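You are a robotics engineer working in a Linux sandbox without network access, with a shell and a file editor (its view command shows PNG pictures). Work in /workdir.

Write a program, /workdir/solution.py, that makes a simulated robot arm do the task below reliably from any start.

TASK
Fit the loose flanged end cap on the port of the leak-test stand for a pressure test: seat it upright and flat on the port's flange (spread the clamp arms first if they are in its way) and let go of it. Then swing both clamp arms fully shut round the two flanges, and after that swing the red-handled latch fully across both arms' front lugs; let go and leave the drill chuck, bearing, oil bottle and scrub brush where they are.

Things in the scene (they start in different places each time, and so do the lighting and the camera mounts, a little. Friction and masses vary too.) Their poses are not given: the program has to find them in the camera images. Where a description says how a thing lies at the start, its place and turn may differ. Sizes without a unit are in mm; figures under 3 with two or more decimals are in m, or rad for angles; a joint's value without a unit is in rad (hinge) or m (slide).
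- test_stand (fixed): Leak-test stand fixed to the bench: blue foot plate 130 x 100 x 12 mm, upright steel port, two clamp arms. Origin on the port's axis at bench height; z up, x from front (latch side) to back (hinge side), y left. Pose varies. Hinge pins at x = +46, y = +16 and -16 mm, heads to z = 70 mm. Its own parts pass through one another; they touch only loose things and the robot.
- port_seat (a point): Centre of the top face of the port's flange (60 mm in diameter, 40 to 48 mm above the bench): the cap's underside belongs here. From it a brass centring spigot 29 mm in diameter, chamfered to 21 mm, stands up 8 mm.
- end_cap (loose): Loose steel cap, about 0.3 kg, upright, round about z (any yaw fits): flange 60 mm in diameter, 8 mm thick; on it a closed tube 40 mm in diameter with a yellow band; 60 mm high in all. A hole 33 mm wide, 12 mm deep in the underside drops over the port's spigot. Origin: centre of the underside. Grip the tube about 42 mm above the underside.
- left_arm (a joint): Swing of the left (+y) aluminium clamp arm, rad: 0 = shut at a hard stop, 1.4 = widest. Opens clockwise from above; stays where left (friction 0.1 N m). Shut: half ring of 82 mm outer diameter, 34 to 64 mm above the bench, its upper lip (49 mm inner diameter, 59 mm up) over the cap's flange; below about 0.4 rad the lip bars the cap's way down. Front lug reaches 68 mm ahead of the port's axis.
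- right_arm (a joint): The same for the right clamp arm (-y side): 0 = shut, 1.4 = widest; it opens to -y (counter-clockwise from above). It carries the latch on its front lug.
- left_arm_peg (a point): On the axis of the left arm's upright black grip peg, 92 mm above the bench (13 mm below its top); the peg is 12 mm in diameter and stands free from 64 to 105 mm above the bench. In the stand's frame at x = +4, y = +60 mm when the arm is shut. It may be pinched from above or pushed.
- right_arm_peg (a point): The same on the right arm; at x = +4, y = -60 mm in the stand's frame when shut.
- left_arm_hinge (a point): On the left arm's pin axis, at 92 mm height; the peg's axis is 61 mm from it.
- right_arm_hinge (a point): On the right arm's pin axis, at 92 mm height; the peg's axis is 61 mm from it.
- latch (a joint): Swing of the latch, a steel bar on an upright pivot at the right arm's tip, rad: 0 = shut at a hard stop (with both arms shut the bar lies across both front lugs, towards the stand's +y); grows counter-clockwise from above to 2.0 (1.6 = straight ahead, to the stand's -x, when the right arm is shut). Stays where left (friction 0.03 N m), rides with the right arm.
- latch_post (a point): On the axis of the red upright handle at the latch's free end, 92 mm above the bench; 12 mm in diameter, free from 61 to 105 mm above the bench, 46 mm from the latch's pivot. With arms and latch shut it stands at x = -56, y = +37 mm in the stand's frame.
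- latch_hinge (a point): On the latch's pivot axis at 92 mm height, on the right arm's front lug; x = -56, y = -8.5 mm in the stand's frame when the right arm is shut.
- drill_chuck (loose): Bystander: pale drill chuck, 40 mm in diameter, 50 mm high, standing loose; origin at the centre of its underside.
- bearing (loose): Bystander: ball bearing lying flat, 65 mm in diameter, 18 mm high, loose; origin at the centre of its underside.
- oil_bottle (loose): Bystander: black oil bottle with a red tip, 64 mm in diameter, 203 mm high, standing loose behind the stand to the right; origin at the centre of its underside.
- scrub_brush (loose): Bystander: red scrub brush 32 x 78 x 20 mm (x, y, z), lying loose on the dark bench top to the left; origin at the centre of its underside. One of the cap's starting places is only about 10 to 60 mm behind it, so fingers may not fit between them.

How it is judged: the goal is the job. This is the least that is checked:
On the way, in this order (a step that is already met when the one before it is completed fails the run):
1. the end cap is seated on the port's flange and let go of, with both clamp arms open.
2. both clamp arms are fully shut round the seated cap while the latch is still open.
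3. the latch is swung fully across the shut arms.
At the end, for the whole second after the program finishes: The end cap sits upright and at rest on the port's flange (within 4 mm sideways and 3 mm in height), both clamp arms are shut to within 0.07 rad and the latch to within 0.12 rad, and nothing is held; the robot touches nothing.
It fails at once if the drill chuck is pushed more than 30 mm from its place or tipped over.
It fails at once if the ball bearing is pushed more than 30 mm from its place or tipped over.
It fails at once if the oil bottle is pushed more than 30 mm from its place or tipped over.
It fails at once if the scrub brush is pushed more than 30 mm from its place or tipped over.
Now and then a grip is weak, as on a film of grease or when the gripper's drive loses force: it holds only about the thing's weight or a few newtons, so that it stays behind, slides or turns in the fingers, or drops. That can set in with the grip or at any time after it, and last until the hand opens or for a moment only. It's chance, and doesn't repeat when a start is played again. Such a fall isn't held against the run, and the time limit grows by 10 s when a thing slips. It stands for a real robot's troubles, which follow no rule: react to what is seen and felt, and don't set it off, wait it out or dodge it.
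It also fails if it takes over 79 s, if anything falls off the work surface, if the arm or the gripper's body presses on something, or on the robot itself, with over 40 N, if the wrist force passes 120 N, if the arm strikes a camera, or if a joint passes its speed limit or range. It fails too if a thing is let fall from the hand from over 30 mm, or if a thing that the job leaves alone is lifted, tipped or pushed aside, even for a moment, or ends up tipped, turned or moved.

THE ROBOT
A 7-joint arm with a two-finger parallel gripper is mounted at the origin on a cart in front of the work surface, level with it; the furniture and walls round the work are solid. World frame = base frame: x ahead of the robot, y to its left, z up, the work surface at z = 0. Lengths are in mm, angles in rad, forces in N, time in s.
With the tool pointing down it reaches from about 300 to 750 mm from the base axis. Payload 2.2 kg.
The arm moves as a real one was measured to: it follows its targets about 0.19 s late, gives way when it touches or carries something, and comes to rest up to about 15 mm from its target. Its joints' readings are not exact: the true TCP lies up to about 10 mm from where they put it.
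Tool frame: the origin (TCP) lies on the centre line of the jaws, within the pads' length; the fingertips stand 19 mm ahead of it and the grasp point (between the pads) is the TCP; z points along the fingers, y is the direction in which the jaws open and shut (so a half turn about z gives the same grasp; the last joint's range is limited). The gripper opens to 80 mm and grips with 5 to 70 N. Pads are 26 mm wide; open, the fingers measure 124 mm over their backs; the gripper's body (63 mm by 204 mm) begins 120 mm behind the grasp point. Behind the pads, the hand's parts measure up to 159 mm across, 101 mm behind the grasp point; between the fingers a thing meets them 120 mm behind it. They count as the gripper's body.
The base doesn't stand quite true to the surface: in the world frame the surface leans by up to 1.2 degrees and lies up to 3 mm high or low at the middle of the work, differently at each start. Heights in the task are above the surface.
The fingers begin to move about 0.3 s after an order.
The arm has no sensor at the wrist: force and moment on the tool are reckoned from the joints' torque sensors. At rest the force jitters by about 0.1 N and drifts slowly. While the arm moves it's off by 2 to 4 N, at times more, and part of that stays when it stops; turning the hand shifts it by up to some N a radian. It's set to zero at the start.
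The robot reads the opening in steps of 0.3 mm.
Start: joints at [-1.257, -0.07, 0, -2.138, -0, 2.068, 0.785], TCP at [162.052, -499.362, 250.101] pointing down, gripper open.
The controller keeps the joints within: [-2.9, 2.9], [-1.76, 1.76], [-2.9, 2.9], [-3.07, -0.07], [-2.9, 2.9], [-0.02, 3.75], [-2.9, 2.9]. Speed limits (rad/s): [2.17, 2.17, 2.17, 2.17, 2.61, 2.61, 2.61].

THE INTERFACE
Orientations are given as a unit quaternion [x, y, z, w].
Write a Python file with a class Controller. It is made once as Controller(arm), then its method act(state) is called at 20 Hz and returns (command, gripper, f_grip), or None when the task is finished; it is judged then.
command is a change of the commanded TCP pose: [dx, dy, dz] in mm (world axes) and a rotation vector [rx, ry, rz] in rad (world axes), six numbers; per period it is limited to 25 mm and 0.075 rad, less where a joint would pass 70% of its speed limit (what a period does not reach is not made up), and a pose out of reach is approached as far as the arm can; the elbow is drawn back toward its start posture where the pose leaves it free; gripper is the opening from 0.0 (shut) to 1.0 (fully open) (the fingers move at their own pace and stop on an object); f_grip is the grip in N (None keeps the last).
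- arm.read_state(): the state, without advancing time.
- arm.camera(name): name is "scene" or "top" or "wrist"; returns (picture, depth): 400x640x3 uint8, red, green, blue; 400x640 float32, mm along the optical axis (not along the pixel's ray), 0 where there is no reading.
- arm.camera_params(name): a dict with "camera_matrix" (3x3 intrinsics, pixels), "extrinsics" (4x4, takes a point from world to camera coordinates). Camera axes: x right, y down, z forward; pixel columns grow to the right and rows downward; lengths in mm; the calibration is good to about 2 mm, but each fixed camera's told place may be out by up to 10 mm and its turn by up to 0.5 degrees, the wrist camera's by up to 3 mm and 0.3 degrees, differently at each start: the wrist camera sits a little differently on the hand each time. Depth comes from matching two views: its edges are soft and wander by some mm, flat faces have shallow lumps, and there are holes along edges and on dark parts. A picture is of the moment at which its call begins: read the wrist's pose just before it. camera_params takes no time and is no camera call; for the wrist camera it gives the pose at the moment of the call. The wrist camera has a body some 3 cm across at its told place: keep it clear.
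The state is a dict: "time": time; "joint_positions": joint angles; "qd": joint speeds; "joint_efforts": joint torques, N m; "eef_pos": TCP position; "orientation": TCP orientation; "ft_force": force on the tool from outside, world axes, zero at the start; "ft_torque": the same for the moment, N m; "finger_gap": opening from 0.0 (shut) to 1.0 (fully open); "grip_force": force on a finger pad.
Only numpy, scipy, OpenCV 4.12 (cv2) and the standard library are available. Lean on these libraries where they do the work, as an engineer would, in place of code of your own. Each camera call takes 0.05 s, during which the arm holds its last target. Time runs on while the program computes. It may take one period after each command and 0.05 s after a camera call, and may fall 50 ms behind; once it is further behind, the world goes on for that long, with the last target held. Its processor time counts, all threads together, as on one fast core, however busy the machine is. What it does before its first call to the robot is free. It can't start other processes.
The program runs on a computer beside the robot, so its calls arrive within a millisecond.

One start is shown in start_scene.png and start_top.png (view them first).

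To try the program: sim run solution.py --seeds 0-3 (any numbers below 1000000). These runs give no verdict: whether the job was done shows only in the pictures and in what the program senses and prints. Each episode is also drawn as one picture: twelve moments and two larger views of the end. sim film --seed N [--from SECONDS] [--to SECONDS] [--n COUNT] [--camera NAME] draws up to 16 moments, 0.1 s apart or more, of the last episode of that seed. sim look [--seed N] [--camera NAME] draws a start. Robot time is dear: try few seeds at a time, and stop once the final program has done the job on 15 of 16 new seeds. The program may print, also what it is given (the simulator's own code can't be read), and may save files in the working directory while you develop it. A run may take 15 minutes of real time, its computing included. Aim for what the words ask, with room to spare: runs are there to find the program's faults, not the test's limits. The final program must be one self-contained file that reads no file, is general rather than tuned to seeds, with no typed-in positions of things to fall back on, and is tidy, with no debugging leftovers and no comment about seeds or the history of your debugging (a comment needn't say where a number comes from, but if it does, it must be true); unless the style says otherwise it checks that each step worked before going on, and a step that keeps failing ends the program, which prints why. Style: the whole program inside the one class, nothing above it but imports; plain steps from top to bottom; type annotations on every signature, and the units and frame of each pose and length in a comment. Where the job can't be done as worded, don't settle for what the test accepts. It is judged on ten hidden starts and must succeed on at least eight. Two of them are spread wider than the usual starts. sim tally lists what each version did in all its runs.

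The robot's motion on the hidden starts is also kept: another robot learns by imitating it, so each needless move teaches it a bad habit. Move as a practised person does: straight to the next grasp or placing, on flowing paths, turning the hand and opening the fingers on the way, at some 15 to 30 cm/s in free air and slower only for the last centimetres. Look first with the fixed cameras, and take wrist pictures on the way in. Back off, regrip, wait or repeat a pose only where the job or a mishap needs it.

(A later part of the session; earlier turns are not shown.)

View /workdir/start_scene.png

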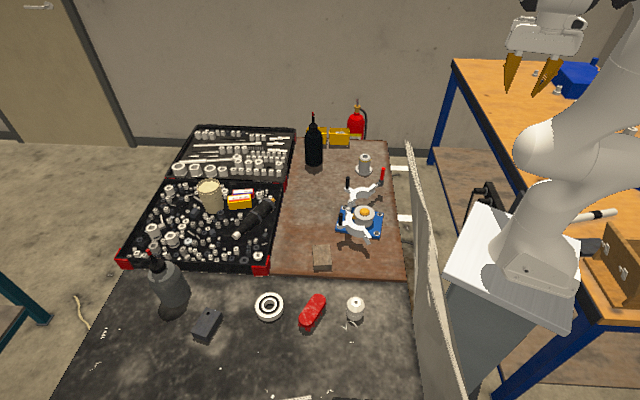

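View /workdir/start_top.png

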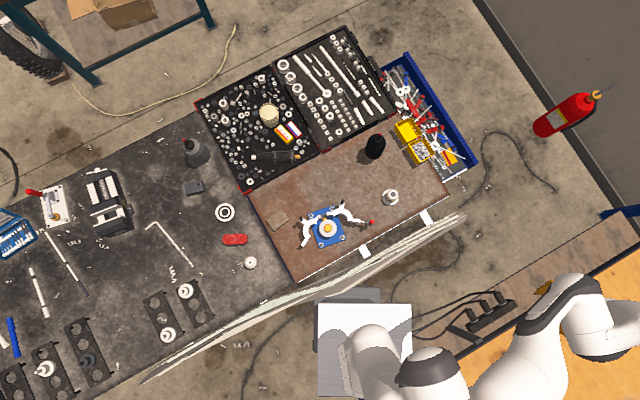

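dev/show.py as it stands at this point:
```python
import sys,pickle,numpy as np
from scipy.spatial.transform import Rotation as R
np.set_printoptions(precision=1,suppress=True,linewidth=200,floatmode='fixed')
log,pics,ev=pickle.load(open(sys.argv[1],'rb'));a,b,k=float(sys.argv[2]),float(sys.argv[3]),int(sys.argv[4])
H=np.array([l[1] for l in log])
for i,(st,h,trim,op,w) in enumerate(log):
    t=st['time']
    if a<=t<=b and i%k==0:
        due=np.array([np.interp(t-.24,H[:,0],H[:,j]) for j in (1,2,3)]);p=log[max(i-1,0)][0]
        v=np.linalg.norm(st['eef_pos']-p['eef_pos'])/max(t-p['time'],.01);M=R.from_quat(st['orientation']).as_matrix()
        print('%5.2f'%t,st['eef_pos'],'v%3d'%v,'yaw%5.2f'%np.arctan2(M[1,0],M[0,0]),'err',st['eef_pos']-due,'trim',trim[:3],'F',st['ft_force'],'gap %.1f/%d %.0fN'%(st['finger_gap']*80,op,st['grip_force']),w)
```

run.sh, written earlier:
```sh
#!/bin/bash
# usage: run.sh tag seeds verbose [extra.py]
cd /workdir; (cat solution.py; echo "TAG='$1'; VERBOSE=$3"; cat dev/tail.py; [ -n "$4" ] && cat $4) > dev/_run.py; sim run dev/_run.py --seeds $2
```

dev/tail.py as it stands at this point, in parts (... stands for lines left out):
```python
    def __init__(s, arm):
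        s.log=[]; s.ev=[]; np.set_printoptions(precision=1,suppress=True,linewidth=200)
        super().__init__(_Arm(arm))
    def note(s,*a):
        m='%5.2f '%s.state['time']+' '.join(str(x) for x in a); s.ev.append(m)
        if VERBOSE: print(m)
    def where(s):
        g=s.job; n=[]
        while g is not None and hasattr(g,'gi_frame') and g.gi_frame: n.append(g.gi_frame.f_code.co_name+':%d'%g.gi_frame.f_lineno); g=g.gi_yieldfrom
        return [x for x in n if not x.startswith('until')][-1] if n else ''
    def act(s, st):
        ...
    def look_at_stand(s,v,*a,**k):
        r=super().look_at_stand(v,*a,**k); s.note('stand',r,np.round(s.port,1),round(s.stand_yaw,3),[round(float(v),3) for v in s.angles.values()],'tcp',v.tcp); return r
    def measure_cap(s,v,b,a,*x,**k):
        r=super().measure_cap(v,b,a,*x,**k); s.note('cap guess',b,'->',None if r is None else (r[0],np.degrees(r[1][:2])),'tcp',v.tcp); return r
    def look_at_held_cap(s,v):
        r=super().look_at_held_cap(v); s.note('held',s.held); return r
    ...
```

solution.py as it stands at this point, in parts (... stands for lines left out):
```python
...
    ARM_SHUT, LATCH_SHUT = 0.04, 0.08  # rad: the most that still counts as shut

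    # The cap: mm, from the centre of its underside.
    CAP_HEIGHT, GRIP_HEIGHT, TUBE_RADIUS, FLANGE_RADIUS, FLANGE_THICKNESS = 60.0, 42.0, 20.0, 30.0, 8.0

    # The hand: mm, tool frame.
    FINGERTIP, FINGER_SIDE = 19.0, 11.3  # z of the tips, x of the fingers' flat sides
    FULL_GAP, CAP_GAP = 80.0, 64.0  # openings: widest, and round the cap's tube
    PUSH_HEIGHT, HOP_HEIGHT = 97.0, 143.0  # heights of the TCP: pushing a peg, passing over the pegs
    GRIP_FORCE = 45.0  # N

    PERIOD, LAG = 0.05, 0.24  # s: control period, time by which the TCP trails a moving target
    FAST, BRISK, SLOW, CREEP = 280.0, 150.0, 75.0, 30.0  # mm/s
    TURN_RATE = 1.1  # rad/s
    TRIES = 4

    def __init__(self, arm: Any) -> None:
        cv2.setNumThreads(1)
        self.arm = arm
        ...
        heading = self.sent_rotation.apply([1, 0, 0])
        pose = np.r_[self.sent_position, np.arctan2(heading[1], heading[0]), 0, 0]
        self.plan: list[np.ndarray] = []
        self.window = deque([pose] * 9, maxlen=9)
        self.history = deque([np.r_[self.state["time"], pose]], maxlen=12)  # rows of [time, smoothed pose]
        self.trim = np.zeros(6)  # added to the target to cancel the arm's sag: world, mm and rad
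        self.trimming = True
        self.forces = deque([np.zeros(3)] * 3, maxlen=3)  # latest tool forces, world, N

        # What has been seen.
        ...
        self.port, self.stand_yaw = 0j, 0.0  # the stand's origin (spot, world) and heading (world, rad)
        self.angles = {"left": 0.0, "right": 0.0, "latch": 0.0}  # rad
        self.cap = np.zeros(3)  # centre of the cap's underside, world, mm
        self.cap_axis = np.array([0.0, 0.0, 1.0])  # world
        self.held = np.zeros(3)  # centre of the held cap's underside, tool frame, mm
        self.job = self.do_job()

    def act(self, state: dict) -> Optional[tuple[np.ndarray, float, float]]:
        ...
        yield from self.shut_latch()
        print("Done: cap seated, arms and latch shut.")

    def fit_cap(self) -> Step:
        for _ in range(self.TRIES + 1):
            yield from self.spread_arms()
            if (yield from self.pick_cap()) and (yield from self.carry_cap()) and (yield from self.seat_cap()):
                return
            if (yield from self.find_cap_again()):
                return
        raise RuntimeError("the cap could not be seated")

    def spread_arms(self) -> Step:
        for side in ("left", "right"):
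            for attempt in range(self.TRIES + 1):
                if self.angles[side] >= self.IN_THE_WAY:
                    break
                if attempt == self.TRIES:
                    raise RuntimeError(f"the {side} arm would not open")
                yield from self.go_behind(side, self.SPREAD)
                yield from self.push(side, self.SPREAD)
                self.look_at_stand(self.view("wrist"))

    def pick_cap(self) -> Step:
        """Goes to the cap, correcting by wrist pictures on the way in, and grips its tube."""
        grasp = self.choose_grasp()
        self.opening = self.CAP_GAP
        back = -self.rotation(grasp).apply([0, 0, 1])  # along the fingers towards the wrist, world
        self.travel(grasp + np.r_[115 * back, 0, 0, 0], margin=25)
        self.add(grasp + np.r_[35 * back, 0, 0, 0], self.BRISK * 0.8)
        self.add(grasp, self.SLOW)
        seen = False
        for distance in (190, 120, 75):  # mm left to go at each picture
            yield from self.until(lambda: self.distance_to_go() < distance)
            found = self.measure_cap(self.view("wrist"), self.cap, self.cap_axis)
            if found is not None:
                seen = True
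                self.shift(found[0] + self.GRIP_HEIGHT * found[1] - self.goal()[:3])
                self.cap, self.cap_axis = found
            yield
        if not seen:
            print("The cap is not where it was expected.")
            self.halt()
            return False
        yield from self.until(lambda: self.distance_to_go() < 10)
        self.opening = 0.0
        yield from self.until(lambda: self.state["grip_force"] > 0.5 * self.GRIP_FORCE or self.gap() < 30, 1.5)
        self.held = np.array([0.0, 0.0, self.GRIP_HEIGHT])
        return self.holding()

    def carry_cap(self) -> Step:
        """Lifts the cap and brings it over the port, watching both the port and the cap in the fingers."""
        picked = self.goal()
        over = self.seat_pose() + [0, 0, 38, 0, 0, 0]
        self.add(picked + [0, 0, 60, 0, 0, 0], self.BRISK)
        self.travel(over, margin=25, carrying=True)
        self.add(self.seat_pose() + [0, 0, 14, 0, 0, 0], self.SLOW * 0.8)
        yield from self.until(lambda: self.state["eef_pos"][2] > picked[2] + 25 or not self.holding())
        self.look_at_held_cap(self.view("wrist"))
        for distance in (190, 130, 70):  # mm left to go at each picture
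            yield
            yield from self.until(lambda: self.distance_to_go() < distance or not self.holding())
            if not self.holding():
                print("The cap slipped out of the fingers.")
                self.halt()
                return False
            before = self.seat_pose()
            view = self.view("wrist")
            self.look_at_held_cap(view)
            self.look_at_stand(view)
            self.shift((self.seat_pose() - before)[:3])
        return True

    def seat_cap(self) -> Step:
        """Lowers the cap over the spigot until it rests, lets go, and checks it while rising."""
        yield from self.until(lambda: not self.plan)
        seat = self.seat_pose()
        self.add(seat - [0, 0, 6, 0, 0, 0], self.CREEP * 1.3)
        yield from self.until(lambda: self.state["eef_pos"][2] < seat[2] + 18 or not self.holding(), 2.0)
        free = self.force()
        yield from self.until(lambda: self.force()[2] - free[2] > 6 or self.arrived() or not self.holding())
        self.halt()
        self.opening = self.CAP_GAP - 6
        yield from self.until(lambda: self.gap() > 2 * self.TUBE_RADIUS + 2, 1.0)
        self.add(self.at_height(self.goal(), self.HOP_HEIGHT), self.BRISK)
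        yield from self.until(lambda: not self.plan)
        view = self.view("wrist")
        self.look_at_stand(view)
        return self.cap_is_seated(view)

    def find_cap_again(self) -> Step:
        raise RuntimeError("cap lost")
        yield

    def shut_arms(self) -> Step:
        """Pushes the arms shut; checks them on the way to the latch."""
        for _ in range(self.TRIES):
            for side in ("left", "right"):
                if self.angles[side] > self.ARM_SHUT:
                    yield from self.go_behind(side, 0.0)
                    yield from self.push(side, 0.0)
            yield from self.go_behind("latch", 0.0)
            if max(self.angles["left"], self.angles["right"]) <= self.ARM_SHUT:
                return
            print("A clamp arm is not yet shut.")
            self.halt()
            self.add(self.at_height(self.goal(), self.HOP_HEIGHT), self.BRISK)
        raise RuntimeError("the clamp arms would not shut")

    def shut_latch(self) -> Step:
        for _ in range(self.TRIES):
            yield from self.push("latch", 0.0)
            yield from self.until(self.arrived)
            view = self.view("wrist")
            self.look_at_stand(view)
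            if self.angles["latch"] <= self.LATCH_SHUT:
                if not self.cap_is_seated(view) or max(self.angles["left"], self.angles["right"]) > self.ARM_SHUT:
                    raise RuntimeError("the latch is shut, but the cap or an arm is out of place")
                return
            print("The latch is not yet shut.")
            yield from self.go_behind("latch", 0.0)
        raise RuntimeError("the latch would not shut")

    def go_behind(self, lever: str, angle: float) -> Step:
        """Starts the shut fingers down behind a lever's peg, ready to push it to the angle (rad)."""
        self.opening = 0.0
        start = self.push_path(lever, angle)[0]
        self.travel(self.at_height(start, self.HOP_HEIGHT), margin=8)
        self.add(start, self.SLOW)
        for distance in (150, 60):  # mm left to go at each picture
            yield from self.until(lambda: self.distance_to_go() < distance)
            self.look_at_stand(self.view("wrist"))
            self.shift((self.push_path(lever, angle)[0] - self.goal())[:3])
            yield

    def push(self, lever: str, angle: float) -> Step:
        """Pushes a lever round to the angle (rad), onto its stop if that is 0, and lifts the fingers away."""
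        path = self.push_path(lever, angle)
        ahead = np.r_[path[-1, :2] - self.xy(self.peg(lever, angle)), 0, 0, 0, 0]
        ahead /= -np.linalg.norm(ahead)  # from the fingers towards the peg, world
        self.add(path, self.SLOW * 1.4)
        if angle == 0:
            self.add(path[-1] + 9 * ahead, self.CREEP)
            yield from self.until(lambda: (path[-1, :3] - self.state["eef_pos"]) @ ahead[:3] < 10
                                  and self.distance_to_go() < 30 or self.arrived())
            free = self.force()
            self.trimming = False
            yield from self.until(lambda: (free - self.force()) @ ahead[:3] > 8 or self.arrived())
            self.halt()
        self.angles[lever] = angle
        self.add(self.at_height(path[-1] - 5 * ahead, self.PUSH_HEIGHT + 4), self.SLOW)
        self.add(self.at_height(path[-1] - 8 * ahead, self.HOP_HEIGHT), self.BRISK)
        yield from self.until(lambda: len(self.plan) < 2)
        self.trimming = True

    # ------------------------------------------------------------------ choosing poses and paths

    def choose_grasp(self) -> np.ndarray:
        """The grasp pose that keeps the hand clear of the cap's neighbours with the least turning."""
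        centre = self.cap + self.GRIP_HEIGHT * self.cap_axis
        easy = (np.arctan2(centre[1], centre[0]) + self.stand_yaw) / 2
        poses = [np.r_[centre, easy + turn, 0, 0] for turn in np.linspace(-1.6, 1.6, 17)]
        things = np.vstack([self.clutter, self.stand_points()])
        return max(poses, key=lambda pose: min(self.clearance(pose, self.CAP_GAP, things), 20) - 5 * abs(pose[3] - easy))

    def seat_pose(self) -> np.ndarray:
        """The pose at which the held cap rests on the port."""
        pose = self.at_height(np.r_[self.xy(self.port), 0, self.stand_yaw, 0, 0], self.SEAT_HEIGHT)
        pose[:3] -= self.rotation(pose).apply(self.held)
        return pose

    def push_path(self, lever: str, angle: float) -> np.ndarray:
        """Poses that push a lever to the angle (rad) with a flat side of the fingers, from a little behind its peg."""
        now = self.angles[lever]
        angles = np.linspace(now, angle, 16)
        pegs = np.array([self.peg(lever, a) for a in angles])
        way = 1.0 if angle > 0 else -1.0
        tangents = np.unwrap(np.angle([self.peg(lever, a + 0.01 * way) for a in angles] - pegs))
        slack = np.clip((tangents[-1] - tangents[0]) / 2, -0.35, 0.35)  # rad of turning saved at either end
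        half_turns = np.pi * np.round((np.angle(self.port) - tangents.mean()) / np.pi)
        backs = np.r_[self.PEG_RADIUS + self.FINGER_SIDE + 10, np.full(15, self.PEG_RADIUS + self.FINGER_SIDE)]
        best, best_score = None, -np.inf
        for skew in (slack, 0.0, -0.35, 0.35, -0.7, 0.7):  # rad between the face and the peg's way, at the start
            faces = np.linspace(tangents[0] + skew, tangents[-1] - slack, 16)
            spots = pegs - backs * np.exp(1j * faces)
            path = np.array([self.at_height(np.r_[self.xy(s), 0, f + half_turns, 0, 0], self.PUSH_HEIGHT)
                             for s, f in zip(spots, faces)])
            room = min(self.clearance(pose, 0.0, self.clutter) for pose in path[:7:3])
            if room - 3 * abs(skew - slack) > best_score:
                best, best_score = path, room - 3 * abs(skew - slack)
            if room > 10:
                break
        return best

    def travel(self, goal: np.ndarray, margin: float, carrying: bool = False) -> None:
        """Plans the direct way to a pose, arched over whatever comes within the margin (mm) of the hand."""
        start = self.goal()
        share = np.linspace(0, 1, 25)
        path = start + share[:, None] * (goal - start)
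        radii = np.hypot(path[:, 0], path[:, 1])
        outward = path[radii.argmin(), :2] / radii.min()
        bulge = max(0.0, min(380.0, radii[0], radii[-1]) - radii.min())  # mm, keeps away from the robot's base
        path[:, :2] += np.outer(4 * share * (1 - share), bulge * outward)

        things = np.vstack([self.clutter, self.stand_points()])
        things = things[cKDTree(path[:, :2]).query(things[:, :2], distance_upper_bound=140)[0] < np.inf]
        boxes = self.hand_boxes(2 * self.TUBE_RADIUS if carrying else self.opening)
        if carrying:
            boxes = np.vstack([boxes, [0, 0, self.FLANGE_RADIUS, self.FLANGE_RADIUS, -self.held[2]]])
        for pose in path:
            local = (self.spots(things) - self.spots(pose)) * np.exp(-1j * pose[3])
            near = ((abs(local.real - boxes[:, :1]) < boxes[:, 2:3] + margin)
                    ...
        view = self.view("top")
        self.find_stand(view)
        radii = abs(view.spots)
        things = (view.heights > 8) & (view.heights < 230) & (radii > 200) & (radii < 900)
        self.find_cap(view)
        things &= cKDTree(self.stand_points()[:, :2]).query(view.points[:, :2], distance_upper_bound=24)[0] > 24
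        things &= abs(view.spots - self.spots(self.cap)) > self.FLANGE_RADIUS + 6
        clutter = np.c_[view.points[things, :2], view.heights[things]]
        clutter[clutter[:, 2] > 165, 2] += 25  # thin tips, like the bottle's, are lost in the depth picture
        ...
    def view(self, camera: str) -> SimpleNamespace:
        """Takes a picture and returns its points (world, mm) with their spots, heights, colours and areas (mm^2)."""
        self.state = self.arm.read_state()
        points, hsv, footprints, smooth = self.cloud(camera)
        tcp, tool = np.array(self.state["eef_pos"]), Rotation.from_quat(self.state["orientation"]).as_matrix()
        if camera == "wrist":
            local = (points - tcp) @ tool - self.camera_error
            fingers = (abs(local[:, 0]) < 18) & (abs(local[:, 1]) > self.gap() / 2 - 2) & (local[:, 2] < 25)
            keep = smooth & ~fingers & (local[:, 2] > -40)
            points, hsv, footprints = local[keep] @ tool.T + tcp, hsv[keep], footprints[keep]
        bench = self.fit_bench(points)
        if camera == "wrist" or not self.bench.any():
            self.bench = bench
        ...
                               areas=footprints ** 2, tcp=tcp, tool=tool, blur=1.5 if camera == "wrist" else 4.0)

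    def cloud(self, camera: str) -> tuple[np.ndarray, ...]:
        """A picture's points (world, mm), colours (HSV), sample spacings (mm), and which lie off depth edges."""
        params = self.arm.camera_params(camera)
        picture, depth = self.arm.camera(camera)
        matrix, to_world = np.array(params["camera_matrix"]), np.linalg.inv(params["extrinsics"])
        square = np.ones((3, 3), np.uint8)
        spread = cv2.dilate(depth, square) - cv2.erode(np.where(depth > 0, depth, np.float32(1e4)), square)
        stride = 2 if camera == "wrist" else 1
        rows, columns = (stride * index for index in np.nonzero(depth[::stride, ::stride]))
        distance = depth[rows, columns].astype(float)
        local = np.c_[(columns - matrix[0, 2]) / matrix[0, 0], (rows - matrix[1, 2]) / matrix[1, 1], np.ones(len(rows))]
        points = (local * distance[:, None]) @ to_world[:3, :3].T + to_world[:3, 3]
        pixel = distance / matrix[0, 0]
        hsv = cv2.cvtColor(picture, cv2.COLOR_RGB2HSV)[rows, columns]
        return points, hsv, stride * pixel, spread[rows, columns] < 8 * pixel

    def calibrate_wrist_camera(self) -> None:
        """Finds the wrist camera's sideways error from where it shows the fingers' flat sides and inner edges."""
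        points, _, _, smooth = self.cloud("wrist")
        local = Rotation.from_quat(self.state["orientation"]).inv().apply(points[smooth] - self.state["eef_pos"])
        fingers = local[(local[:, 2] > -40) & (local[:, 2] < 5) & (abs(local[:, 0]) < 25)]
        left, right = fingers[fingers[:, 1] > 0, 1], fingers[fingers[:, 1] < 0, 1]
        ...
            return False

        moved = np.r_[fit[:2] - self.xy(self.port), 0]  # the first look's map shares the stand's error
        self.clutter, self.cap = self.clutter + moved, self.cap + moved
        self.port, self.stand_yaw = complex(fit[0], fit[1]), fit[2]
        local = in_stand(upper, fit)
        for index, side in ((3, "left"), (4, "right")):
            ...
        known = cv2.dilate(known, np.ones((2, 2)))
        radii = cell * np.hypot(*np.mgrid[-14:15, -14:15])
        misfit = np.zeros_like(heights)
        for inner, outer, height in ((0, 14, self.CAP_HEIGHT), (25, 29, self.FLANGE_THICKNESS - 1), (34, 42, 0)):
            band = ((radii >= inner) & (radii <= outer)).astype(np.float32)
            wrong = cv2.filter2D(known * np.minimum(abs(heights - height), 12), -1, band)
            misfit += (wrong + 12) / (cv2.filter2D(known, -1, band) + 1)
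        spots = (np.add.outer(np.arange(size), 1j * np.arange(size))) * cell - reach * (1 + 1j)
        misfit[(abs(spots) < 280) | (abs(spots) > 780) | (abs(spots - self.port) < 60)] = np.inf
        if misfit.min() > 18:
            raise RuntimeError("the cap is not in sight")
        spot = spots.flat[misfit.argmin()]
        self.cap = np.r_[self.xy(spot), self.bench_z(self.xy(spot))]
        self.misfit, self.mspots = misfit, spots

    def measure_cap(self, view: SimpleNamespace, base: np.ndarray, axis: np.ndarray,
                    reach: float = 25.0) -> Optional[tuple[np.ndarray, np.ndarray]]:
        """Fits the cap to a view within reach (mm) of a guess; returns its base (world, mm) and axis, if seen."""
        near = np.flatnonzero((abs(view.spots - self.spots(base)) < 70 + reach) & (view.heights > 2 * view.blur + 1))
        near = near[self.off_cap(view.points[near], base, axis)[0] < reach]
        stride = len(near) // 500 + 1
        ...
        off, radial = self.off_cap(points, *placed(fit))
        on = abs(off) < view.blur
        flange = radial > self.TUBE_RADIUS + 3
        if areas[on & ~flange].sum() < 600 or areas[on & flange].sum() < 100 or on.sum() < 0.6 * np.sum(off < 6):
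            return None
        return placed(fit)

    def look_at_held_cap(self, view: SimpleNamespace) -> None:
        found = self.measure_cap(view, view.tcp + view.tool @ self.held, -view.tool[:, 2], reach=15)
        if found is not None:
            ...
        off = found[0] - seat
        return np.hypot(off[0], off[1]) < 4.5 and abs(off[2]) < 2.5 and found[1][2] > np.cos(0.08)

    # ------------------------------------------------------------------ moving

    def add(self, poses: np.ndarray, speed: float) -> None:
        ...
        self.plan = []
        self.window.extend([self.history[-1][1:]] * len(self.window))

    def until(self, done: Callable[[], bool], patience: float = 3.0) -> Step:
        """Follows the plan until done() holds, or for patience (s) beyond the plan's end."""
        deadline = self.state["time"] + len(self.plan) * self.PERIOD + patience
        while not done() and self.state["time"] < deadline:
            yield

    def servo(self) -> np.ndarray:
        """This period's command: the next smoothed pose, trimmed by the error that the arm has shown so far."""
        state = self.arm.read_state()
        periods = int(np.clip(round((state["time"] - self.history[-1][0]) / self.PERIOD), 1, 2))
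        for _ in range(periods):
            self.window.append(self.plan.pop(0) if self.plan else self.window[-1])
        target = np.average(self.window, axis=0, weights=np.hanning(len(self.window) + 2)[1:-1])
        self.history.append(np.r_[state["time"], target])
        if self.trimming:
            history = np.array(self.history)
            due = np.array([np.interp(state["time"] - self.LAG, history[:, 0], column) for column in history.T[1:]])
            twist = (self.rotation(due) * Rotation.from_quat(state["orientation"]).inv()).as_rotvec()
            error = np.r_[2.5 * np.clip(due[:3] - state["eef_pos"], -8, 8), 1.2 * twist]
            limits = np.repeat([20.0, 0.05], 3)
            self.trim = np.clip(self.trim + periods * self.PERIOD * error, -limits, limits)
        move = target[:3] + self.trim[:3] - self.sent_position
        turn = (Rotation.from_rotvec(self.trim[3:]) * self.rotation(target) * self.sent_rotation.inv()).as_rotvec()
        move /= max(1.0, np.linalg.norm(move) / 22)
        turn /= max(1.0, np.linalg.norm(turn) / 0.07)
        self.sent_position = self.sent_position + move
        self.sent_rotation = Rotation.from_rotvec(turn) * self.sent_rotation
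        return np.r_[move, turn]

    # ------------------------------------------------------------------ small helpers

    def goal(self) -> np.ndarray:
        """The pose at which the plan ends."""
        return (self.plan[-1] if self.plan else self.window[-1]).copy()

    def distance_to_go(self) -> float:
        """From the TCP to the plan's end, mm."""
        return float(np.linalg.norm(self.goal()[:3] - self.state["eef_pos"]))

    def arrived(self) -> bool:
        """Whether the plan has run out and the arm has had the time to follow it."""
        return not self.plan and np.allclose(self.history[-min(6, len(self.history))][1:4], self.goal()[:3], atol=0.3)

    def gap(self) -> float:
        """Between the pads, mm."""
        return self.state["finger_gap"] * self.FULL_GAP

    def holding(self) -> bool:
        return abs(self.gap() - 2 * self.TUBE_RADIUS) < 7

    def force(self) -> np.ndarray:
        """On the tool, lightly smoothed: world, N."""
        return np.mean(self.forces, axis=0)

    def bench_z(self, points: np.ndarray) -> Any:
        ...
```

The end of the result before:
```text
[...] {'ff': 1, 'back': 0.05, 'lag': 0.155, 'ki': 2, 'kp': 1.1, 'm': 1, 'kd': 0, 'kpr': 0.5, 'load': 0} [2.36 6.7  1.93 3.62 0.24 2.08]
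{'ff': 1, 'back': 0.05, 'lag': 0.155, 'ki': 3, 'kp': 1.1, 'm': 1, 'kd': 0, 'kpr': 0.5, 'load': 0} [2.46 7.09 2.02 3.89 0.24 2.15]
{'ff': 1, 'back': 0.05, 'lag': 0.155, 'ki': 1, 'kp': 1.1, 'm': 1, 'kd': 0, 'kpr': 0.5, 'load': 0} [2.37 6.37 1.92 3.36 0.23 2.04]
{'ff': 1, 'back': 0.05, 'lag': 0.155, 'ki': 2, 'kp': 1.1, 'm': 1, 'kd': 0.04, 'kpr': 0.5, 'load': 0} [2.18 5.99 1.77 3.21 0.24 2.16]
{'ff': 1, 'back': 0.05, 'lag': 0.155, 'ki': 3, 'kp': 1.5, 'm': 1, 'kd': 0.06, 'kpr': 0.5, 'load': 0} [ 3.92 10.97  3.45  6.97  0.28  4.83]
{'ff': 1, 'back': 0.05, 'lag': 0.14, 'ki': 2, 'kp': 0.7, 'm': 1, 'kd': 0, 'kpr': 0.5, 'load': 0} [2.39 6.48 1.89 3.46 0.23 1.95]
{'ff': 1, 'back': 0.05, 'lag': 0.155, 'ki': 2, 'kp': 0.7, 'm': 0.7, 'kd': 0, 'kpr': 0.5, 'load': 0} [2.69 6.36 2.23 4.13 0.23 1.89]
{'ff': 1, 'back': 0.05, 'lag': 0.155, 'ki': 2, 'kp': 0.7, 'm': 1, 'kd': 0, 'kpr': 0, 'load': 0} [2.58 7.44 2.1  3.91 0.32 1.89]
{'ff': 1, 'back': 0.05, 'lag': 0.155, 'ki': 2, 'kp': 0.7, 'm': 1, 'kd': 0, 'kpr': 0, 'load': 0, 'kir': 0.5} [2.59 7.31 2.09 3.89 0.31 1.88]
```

```bash
cd /workdir; python3 - <<'E'
s=open('solution.py').read()
def between(a,b,new):
    global s
    i=s.index(a);j=s.index(b,i);s=s[:i]+new+s[j:]
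def rep(a,b):
    global s
    assert s.count(a)==1,(a,s.count(a));s=s.replace(a,b)

between("    PERIOD, LAG =","    def __init__",'''    MAX_LEAN = 0.7  # rad from the vertical, for picking up and righting a fallen cap

    # The arm: modified Denavit-Hartenberg rows [a (m), d (m), alpha (rad)], and its response to targets as fitted
    # to recorded motion. Each list holds seven joint terms, then a linear and an angular term at the wrist (SI).
    LINKS = ((0, 0.333, 0), (0, 0, -np.pi / 2), (0, 0.316, np.pi / 2), (0.0825, 0, np.pi / 2),
             (-0.0825, 0.384, -np.pi / 2), (0, 0, np.pi / 2), (0.088, 0, np.pi / 2))
    STIFFNESS = (31, 35, 51, 12.4, 13, 21, 8.4, 366, 5.6)
    DAMPING = (6.2, 8.9, 3.6, 2.7, 1.0, 1.5, 1.0, 41, 1.0)
    INERTIA = (0.22, 0.71, 0.09, 0.0, 0.08, 0.05, 0.06, 4.5, 0.0)
    FRICTION = (0.8, 0.8, 0.57, 1.0, 0.42, 0.67, 0.29)  # N m

    PERIOD, LAG = 0.05, 0.1  # s: control period, time by which the TCP trails a well-led target
    FAST, BRISK, SLOW, CREEP = 280.0, 160.0, 80.0, 35.0  # mm/s
    TURN_RATE = 1.2  # rad/s
    TRIES = 4

''')
rep("  # N\n\n    MAX_LEAN","  # N\n    MAX_LEAN")
rep("deque([pose] * 9, maxlen=9)","deque([pose] * 11, maxlen=11)")
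rep("""  # added to the target to cancel the arm's sag: world, mm and rad
        self.trimming = True
""","""  # summed tracking error, added to the target: world, mm and rad
        self.load = 0.0  # weight in the hand, N
""")
rep("""        self.held = np.zeros(3)  # centre of the held cap's underside, tool frame, mm
""","""        self.cap_home = 0j  # where the cap first stood, a free spot of bench: world
        self.held = np.zeros(3)  # centre of the held cap's underside, tool frame, mm
        self.held_axis = np.array([0.0, 0.0, -1.0])  # tool frame
""")
rep("""FLANGE_THICKNESS = 60.0, 42.0, 20.0, 30.0, 8.0
""","""FLANGE_THICKNESS = 60.0, 42.0, 20.0, 30.0, 8.0
    CAP_WEIGHT = 3.0  # N
    UP = np.array([0.0, 0.0, 1.0])
""")
rep("self.cap_axis = np.array([0.0, 0.0, 1.0])","self.cap_axis = self.UP")
rep("PUSH_HEIGHT, HOP_HEIGHT = 97.0, 143.0  # heights of the TCP: pushing a peg, passing over the pegs",
    "PUSH_HEIGHT, HOP_HEIGHT, LOOK_HEIGHT = 97.0, 143.0, 200.0  # of the TCP: at a peg, over the pegs, searching")

between("    def fit_cap(","    # ------------------------------------------------------------------ choosing",'''    def fit_cap(self) -> Step:
        for _ in range(self.TRIES + 1):
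            yield from self.spread_arms()
            if (yield from self.pick_cap()) and (yield from self.carry_cap()) and (yield from self.seat_cap()):
                return
            if self.holding():
                yield from self.set_cap_down()
            if (yield from self.find_cap_again()):
                return
        raise RuntimeError("the cap could not be seated")

    def spread_arms(self) -> Step:
        for side in ("left", "right"):
            for attempt in range(self.TRIES + 1):
                if self.angles[side] >= self.IN_THE_WAY:
                    break
                if attempt == self.TRIES:
                    raise RuntimeError(f"the {side} arm would not open")
                yield from self.go_behind(side, self.SPREAD)
                yield from self.push(side, self.SPREAD)
                self.look_at_stand(self.view("wrist"))

    def pick_cap(self) -> Step:
        """Goes to the cap, correcting by wrist pictures on the way in, and grips its tube."""
        grasp = self.choose_grasp()
        back = np.r_[self.rotation(grasp).apply([0, 0, -1]), 0, 0, 0]  # along the fingers towards the wrist, world
        above = np.clip(self.distance_to(grasp) / 2, 65, 110)  # mm
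        self.opening = self.CAP_GAP
        self.travel(grasp + above * back, margin=25)
        self.add(grasp + 30 * back, self.BRISK * 0.8)
        self.add(grasp, self.SLOW)
        seen = False
        for time_left in (1.4, 1.05, 0.7):  # s before arriving
            yield from self.until(lambda: self.time_to_go() <= time_left)
            found = self.measure_cap(self.view("wrist"), self.cap, self.cap_axis)
            if found is not None:
                seen, self.cap, self.cap_axis = True, found.base, found.axis
                self.shift(self.grip_point() - self.goal()[:3])
            yield
        if not seen:
            print("The cap is not where it was expected.")
            self.plan.clear()
            return False
        yield from self.until(lambda: self.distance_to(self.goal()) < 12, 1.0)
        self.opening = 0.0
        yield from self.until(lambda: self.state["grip_force"] > 2 or self.gap() < 30, 1.5)
        to_tool = Rotation.from_quat(self.state["orientation"]).inv()
        self.held, self.held_axis = to_tool.apply([self.cap - self.state["eef_pos"], self.cap_axis])
        self.load = self.CAP_WEIGHT
        return self.holding()

    def carry_cap(self) -> Step:
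        """Lifts the cap and brings it over the spigot, watching both the port and the cap in the fingers."""
        picked = self.goal()
        self.add(picked + [0, 0, 55, 0, 0, 0], self.BRISK)
        if not self.held_well():
            return False
        self.travel(self.seat_pose() + [0, 0, 38, 0, 0, 0], margin=25, carrying=True)
        self.add(self.seat_pose() + [0, 0, 14, 0, 0, 0], self.SLOW * 0.75)
        yield from self.until(lambda: self.state["eef_pos"][2] > picked[2] + 22 or not self.holding())
        for time_left in (np.inf, 1.25, 0.95, 0.65):  # s before arriving
            yield from self.until(lambda: self.time_to_go() <= time_left or not self.holding())
            if self.holding():
                self.look_while_carrying()
            if not self.holding() or not self.held_well():
                print("The cap has slipped.")
                self.plan.clear()
                return False
            yield
        if min(self.angles["left"], self.angles["right"]) < self.IN_THE_WAY - 0.1:
            print("A clamp arm is in the cap's way.")
            self.plan.clear()
            return False
        return True

    def seat_cap(self) -> Step:
        """Lowers the cap over the spigot until it rests, lets go, and checks it while rising."""
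        for _ in range(self.TRIES):
            yield from self.until(lambda: not self.plan or not self.holding())
            seat = self.seat_pose()
            yield from self.until(lambda: np.linalg.norm((seat[:3] - self.state["eef_pos"])[:2]) < 4
                                  or self.state["eef_pos"][2] > seat[2] + 25 or not self.holding(), 1.0)
            self.add(seat - [0, 0, 3, 0, 0, 0], self.CREEP * 1.3)
            yield from self.until(lambda: self.state["eef_pos"][2] < seat[2] + 2.5 or not self.holding(), 1.2)
            if not self.holding():
                print("The cap has slipped.")
                self.plan.clear()
                return False
            if self.state["eef_pos"][2] < seat[2] + 3.5:
                yield from self.let_go()
                self.add(self.at_height(self.goal(), self.HOP_HEIGHT), self.BRISK)
                yield from self.until(lambda: len(self.plan) < 2)
                view = self.view("wrist")
                self.look_at_stand(view)
                return self.cap_is_seated(view)
            print("The cap did not go down over the spigot.")
            self.add(seat + [0, 0, 22, 0, 0, 0], self.SLOW)
            yield from self.until(self.arrived)
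            self.look_while_carrying()
        return False

    def let_go(self) -> Step:
        self.opening = self.CAP_GAP - 4
        yield from self.until(lambda: self.state["grip_force"] < 5 and self.gap() > 2 * self.TUBE_RADIUS - 1, 1.0)
        self.load = 0.0

    def set_cap_down(self) -> Step:
        """Stands a badly held cap on the bench, leaning the hand to right it, so that it can be gripped afresh."""
        pose = self.goal()
        pose[4:] = 0
        axis = self.rotation(pose).apply(self.held_axis)
        pose[:2], pose[4:] = self.xy(self.cap_home), -self.lean_towards(axis, self.cap_home, way=-1)
        base, axis = self.rotation(pose).apply([self.held, self.held_axis])
        pose = self.at_height(pose, self.FLANGE_RADIUS * np.hypot(axis[0], axis[1]))
        pose[:3] -= base
        self.travel(pose + [0, 0, 25, 0, 0, 0], margin=20, carrying=True)
        self.add(pose - [0, 0, 2, 0, 0, 0], self.SLOW * 0.75)
        yield from self.until(lambda: self.arrived() or not self.holding())
        self.plan.clear()
        yield from self.let_go()
        self.cap, self.cap_axis = self.at_height(np.r_[self.xy(self.cap_home), 0], 0.0), self.UP
        self.add(self.goal() + np.r_[self.rotation(pose).apply([0, 0, -60]), 0, 0, 0], self.BRISK * 0.8)

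    def find_cap_again(self) -> Step:
        """Rises and looks for the cap after a mishap; tells whether it has landed on its seat."""
        self.opening, self.load = self.CAP_GAP, 0.0
        lookout = np.r_[self.at_height(self.goal(), self.LOOK_HEIGHT)[:4], 0, 0]
        aside = self.at_height(lookout, self.LOOK_HEIGHT + 60)
        aside[:2] *= 380 / np.linalg.norm(aside[:2])  # drawn in, the hand both looks further back and hides less
        for pose in (lookout, aside):
            self.add(pose, self.BRISK * 1.3)
            yield from self.until(lambda: self.time_to_go() < 0.2 and not self.plan)
            for camera in ("wrist", "scene", "top"):
                view = self.view(camera)
                if camera == "wrist":
                    self.look_at_stand(view)
                    if self.cap_is_seated(view):
                        return True
                found = self.search_for_cap(view)
                if found is not None:
                    self.cap, self.cap_axis = found.base, found.axis
                    return False
                yield
        raise RuntimeError("the cap is nowhere to be seen")

    def shut_arms(self) -> Step:
        """Pushes the arms shut; the pictures on the way to the latch check them."""
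        for _ in range(self.TRIES):
            for side in ("left", "right"):
                if self.angles[side] > self.ARM_SHUT:
                    yield from self.go_behind(side, 0.0)
                    yield from self.push(side, 0.0)
            yield from self.go_behind("latch", 0.0)
            if max(self.angles["left"], self.angles["right"]) <= self.ARM_SHUT:
                return
            print("A clamp arm is not yet shut.")
            self.plan.clear()
        raise RuntimeError("the clamp arms would not shut")

    def shut_latch(self) -> Step:
        """Pushes the latch across and checks the whole job while rising from it."""
        for _ in range(self.TRIES):
            yield from self.push("latch", 0.0)
            yield from self.until(self.arrived)
            view = self.view("wrist")
            self.look_at_stand(view)
            if self.angles["latch"] <= self.LATCH_SHUT:
                if not self.cap_is_seated(view) or max(self.angles["left"], self.angles["right"]) > self.ARM_SHUT:
                    raise RuntimeError("the latch is shut, but the cap or an arm is out of place")
                return
            print("The latch is not yet shut.")
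            yield from self.go_behind("latch", 0.0)
        raise RuntimeError("the latch would not shut")

    def go_behind(self, lever: str, angle: float) -> Step:
        """Starts the shut fingers down behind a lever's peg, ready to push it to the angle (rad)."""
        start = self.push_path(lever, angle)[0]
        self.travel(self.at_height(start, self.HOP_HEIGHT), margin=8)
        self.add(start, self.SLOW)
        yield from self.until(lambda: self.state["eef_pos"][2] > self.bench_z(start) + self.PUSH_HEIGHT + 8)
        self.opening = 0.0  # not before the fingers are rising clear of the cap
        for time_left in (1.35, 0.95):  # s before arriving
            yield from self.until(lambda: self.time_to_go() <= time_left)
            self.look_at_stand(self.view("wrist"))
            self.shift((self.push_path(lever, angle)[0] - self.goal())[:3])
            yield

    def push(self, lever: str, angle: float) -> Step:
        """Pushes a lever round to the angle (rad), onto its stop if that is 0, and lifts the fingers away."""
        path = self.push_path(lever, angle)
        ahead = np.r_[self.xy(self.peg(lever, angle)) - path[-1, :2], 0, 0, 0, 0]
        ahead /= np.linalg.norm(ahead)  # from the fingers towards the peg, world
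        self.add(path, self.SLOW * 1.3)
        self.angles[lever] = angle
        if angle == 0:
            self.add(path[-1] + 9 * ahead, self.CREEP)
            yield from self.until(lambda: self.time_to_go() < 0.8)
            free = self.force()
            yield from self.until(lambda: (free - self.force()) @ ahead[:3] > 4 or self.arrived())
            if (free - self.force()) @ ahead[:3] < 3:
                print(f"No stop was felt behind the {lever} peg.")
                self.angles[lever] = 0.15  # counts as not shut until a picture shows otherwise
        self.add(path[-1] - 4 * ahead + [0, 0, 3, 0, 0, 0], self.SLOW * 1.5)
        self.add(self.at_height(path[-1] - 8 * ahead, self.HOP_HEIGHT - 8), self.BRISK)
        yield from self.until(lambda: len(self.plan) < 2)

''')
between("    def choose_grasp(","    def seat_pose(",'''    def grip_point(self) -> np.ndarray:
        """Where the TCP belongs on the cap's tube, with the fingertips off the bench: world, mm."""
        point = self.cap + self.GRIP_HEIGHT * self.cap_axis
        return np.r_[point[:2], max(point[2], self.bench_z(point) + self.FINGERTIP + 9)]

    def lean_towards(self, axis: np.ndarray, spot: complex, way: float = 1.0) -> np.ndarray:
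        """The lean (world, rad) that tips the vertical towards an axis, as far as a hand at the spot can follow.

        With way = -1 the hand is to lean by the opposite turn, which matters for the arm's reach."""
        heading = np.exp(1j * np.arctan2(axis[1], axis[0]))
        leans = np.linspace(0, min(np.arccos(min(axis[2], 1.0)), self.MAX_LEAN), 8)
        within_reach = abs(spot + way * heading * 293 * np.sin(leans)) < max(740, abs(spot) + 20)  # wrist, mm
        return self.xy(1j * heading * leans[within_reach].max())

    def choose_grasp(self) -> np.ndarray:
        """The grasp pose that keeps the hand clear of the cap's neighbours with the least turning."""
        point = self.grip_point()
        radial = np.arctan2(point[1], point[0])
        easy = (radial + self.stand_yaw) / 2
        yaws, lean = easy + np.linspace(-1.6, 1.6, 17), np.zeros(2)
        if self.cap_axis[2] < np.cos(0.1):
            lean = self.lean_towards(self.cap_axis, self.spots(point))
        if self.cap_axis[2] < np.cos(self.MAX_LEAN / 2):  # a fallen cap is taken squarely across its tube
            along = np.arctan2(self.cap_axis[1], self.cap_axis[0])
            yaws = [along + np.pi * np.round((radial - along) / np.pi)]
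        things = np.vstack([self.clutter, self.stand_points()])
        return max((np.r_[point, yaw, lean] for yaw in yaws),
                   key=lambda pose: min(self.clearance(pose, self.CAP_GAP, things), 20) - 5 * abs(pose[3] - easy))

''')
rep("""        self.find_cap(view)
""","""        self.find_cap(view)
        self.cap_home = self.spots(self.cap)
""")
rep("(view.heights < 230)","(view.heights < 215)")
rep("""        points, hsv, footprints, smooth = self.cloud(camera)
        tcp, tool = np.array(self.state["eef_pos"]), Rotation.from_quat(self.state["orientation"]).as_matrix()
        if camera == "wrist":
            local = (points - tcp) @ tool - self.camera_error
            fingers = (abs(local[:, 0]) < 18) & (abs(local[:, 1]) > self.gap() / 2 - 2) & (local[:, 2] < 25)
            keep = smooth & ~fingers & (local[:, 2] > -40)
            points, hsv, footprints = local[keep] @ tool.T + tcp, hsv[keep], footprints[keep]
""","""        points, hsv, footprints = self.cloud(camera)
        tcp, tool = np.array(self.state["eef_pos"]), Rotation.from_quat(self.state["orientation"]).as_matrix()
        if camera == "wrist":
            local = (points - tcp) @ tool - self.camera_error
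            fingers = (abs(local[:, 0]) < 18) & (abs(local[:, 1]) > self.gap() / 2 - 2) & (local[:, 2] < 25)
            keep = ~fingers & (local[:, 2] > -40)
            points, hsv, footprints = local[keep] @ tool.T + tcp, hsv[keep], footprints[keep]
""")
rep("""points (world, mm), colours (HSV), sample spacings (mm), and which lie off depth edges.""","""points (world, mm), colours (HSV) and sample spacings (mm), less the smear at depth edges.""")
rep("""        stride = 2 if camera == "wrist" else 1
        rows, columns = (stride * index for index in np.nonzero(depth[::stride, ::stride]))
""","""        stride, steepest = (2, 8) if camera == "wrist" else (1, 25)  # pixels; depth steps in pixel widths
        sound = (depth > 0) & (spread < steepest * depth / matrix[0, 0])
        rows, columns = (stride * index for index in np.nonzero(sound[::stride, ::stride]))
""")
rep("""        pixel = distance / matrix[0, 0]
        hsv = cv2.cvtColor(picture, cv2.COLOR_RGB2HSV)[rows, columns]
        return points, hsv, stride * pixel, spread[rows, columns] < 8 * pixel
""","""        return points, cv2.cvtColor(picture, cv2.COLOR_RGB2HSV)[rows, columns], stride * distance / matrix[0, 0]
""")
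rep("""        points, _, _, smooth = self.cloud("wrist")
""","""        points = self.cloud("wrist")[0]
""")
rep("points[smooth] - self","points - self")
rep("""        self.clutter, self.cap = self.clutter + moved, self.cap + moved
""","""        self.clutter, self.cap, self.cap_home = self.clutter + moved, self.cap + moved, self.cap_home + self.spots(moved)
""")
rep("""        for inner, outer, height in ((0, 14, self.CAP_HEIGHT), (25, 29, self.FLANGE_THICKNESS - 1), (34, 42, 0)):""",
"""        for inner, outer, height, weight in ((0, 13, self.CAP_HEIGHT, 2), (25, 29, self.FLANGE_THICKNESS, 1), (34, 42, 0, 1)):""")
rep("misfit += (wrong + 12)","misfit += weight * (wrong + 12)")
rep("misfit.min() > 18","misfit.min() > 24")
between("    def measure_cap(","        near = np.flatnonzero",'''    def search_for_cap(self, view: SimpleNamespace) -> Optional[SimpleNamespace]:
        """Looks for the cap, standing or fallen, among the points of a view that nothing known accounts for."""
        known = np.vstack([self.clutter, self.stand_points(), [[0, 0, 0]]])
        low = np.flatnonzero((view.heights > 20) & (view.heights < 135) & (abs(view.spots) > 280) & (abs(view.spots) < 780))
        neighbours = cKDTree(known[:-1, :2]).query(view.points[low, :2], 24, distance_upper_bound=4 + 5 * view.blur)[1]
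        new = low[view.heights[low] > known[neighbours, 2].max(axis=1) + 12]
        if len(new) == 0:
            return None
        labels = self.clusters(view.spots[new], 10)
        sizes = np.bincount(labels, view.areas[new])
        axes = [self.UP] + [np.r_[self.xy(np.sin(tilt) * np.exp(1j * heading)), np.cos(tilt)]
                            for tilt, count in ((0.7, 4), (1.75, 8)) for heading in 2 * np.pi * np.arange(count) / count]
        fits = []
        for label in np.argsort(-sizes)[:2]:
            if sizes[label] > 400:
                points = view.points[new[labels == label]]
                centre = np.r_[points[:, :2].mean(axis=0), np.percentile(points[:, 2], 90) - 30]
                fits += [self.measure_cap(view, centre - self.CAP_HEIGHT / 2 * axis, axis, reach=15) for axis in axes]
        return max(filter(None, fits), key=lambda found: found.area, default=None)

    def measure_cap(self, view: SimpleNamespace, base: np.ndarray, axis: np.ndarray, reach: float = 25.0,
                    flange_area: float = 100.0) -> Optional[SimpleNamespace]:
        """Fits the cap to a view within reach (mm) of a guess; at least flange_area (mm^2) of its flange must show.

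        Returns its base (world, mm), its axis (world) and the area that fits (mm^2), or None if it is not there."""
''')
between("        if areas[on & ~flange]","    # ------------------------------------------------------------------ moving",'''        if areas[on & ~flange].sum() < 600 or areas[on & flange].sum() < flange_area or on.sum() < 0.6 * np.sum(off < 4):
            return None
        base, axis = placed(fit)
        return SimpleNamespace(base=base, axis=axis, area=areas[on].sum() - areas[off < -2 * view.blur].sum())

    def look_while_carrying(self) -> None:
        """Measures the cap in the fingers and the stand in one wrist picture, and aims the plan accordingly."""
        before = self.seat_pose()
        view = self.view("wrist")
        found = self.measure_cap(view, view.tcp + view.tool @ self.held, view.tool @ self.held_axis, flange_area=0)
        if found is not None:
            self.held, self.held_axis = (found.base - view.tcp) @ view.tool, found.axis @ view.tool
        self.look_at_stand(view)
        self.shift((self.seat_pose() - before)[:3])

    def cap_is_seated(self, view: SimpleNamespace) -> bool:
        seat = self.at_height(np.r_[self.xy(self.port), 0], self.SEAT_HEIGHT)
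        found = self.measure_cap(view, seat, self.UP, reach=4, flange_area=0)
        if found is None:
            return False
        off = found.base + self.CAP_HEIGHT * (found.axis - self.UP) - seat  # of its top, which is what shows best
        return np.hypot(off[0], off[1]) < 6 and abs(off[2]) < 2.5 and found.axis[2] > np.cos(0.1)

''')
between("    def halt(","    def until(","")
between("    def servo(","    # ------------------------------------------------------------------ small helpers",'''    def servo(self) -> np.ndarray:
        """This period's command: the next smoothed pose, led by the arm's expected give and trimmed by feedback."""
        state = self.arm.read_state()
        periods = int(np.clip(round((state["time"] - self.history[-1][0]) / self.PERIOD), 1, 2))
        for _ in range(periods):
            self.window.append(self.plan.pop(0) if self.plan else self.window[-1])
        weights = np.hanning(len(self.window))[1:-1]
        last, target, coming = (np.average(list(self.window)[i:i + len(weights)], 0, weights) for i in range(3))
        self.history.append(np.r_[state["time"], target])

        history = np.array(self.history)
        due = np.array([np.interp(state["time"] - self.LAG, history[:, 0], column) for column in history.T[1:]])
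        twist = (self.rotation(due) * Rotation.from_quat(state["orientation"]).inv()).as_rotvec()
        limits = np.repeat([12.0, 0.05], 3)  # mm, rad
        error = np.clip(np.r_[due[:3] - state["eef_pos"], twist], -limits, limits)
        self.trim = np.clip(self.trim + 1.5 * periods * self.PERIOD * error, -limits, limits)
        offset = self.trim + np.repeat([0.8, 0.5], 3) * error + self.give(
            state, (coming - last) / (2 * self.PERIOD), (coming - 2 * target + last) / self.PERIOD ** 2)

        move = target[:3] + offset[:3] - self.sent_position
        turn = (Rotation.from_rotvec(offset[3:]) * self.rotation(target) * self.sent_rotation.inv()).as_rotvec()
        move /= max(1.0, np.linalg.norm(move) / 24)
        turn /= max(1.0, np.linalg.norm(turn) / 0.074)
        self.sent_position = self.sent_position + move
        self.sent_rotation = Rotation.from_rotvec(turn) * self.sent_rotation
        return np.r_[move, turn]

    def give(self, state: dict, rate: np.ndarray, acceleration: np.ndarray) -> np.ndarray:
        """How far the springy arm stays behind a pose that changes at this rate and acceleration: world, mm and rad."""
        frame, origins, axes = np.eye(4), [], []
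        for (a, d, alpha), angle in zip(self.LINKS, state["joint_positions"]):
            link = np.eye(4)
            link[:3, :3] = Rotation.from_euler("XZ", [alpha, angle]).as_matrix()
            link[:3, 3] = a, -d * np.sin(alpha), d * np.cos(alpha)
            frame = frame @ link
            origins.append(frame[:3, 3])
            axes.append(frame[:3, 2])
        at_tcp, at_wrist = (np.c_[np.cross(axes, point - np.array(origins)), axes].T  # Jacobians, SI
                            for point in (np.array(state["eef_pos"]) / 1000, origins[-1] + 0.078 * axes[-1]))
        stiffness, damping, inertia = (np.diag(terms[:7]) + at_wrist.T @ np.diag(np.repeat(terms[7:], 3)) @ at_wrist
                                       for terms in (self.STIFFNESS, self.DAMPING, self.INERTIA))
        to_si = np.repeat([0.001, 1.0], 3)
        speeds, gains = (np.linalg.pinv(at_tcp) @ (to_si * change[[0, 1, 2, 4, 5, 3]]) for change in (rate, acceleration))
        torques = damping @ speeds + inertia @ gains + self.FRICTION * np.tanh(speeds / 0.025) + self.load * at_tcp[2]
        return at_tcp @ np.linalg.solve(stiffness, torques) / to_si

''')
between("    def distance_to_go(","    def gap(",'''    def distance_to(self, pose: np.ndarray) -> float:
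        """From the TCP to a pose, mm."""
        return float(np.linalg.norm(pose[:3] - self.state["eef_pos"]))

    def time_to_go(self) -> float:
        """Until the TCP is about at the plan's end, s."""
        waiting = sum(not np.array_equal(pose, self.goal()) for pose in list(self.window)[5:])
        return (len(self.plan) + waiting) * self.PERIOD + self.LAG

    def arrived(self) -> bool:
        """Whether the plan has run out and the smoothed target has come to rest."""
        return not self.plan and np.allclose(self.history[-1][1:], self.goal(), rtol=0, atol=0.01)

''')
rep("""        return abs(self.gap() - 2 * self.TUBE_RADIUS) < 7
""","""        \"\"\"Whether the closing fingers are being kept apart by the cap's tube.\"\"\"
        return self.opening == 0 and abs(self.gap() - 2 * self.TUBE_RADIUS) < 7

    def held_well(self) -> bool:
        \"\"\"Whether the cap sits straight in the fingers, and has not slid far down them.\"\"\"
        return self.held_axis[2] < -np.cos(0.12) and self.held[2] < self.GRIP_HEIGHT + 10
""")
open('solution.py','w').write(s)

t=open('dev/tail.py').read()
t=t.replace("(r[0],np.degrees(r[1][:2]))","(r.base,np.degrees(r.axis[:2]),round(r.area))")
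i=t.index("    def look_at_held_cap");j=t.index("def fault")
t=t[:i]+"""    def look_while_carrying(s):
        super().look_while_carrying(); s.note('held',s.held,np.degrees(s.held_axis[:2]))
    def search_for_cap(s,v):
        s.quiet=True; r=super().search_for_cap(v); s.quiet=False; s.note('search',v.blur,r); return r
"""+t[j:]
t=t.replace("    def note(s,*a):\n","    quiet=False\n    def note(s,*a):\n        if s.quiet: return\n")
t=t.replace("""        while g is not None and hasattr(g,'gi_frame') and g.gi_frame: n.append(g.gi_frame.f_code.co_name+':%d'%g.gi_frame.f_lineno); g=g.gi_yieldfrom""","""        while g is not None and g.gi_frame: n.append(g.gi_frame.f_code.co_name+':%d'%g.gi_frame.f_lineno); g=g.gi_yieldfrom""")
open('dev/tail.py','w').write(t)
E
sed -i 's/t-.24/t-.1/' dev/show.py; export OPENBLAS_NUM_THREADS=1; python3 dev/off.py | cut -c1-200 | head -8;  dev/run.sh b 5 1; python3 dev/show.py data/run_b_*.pkl 0 40 2
```

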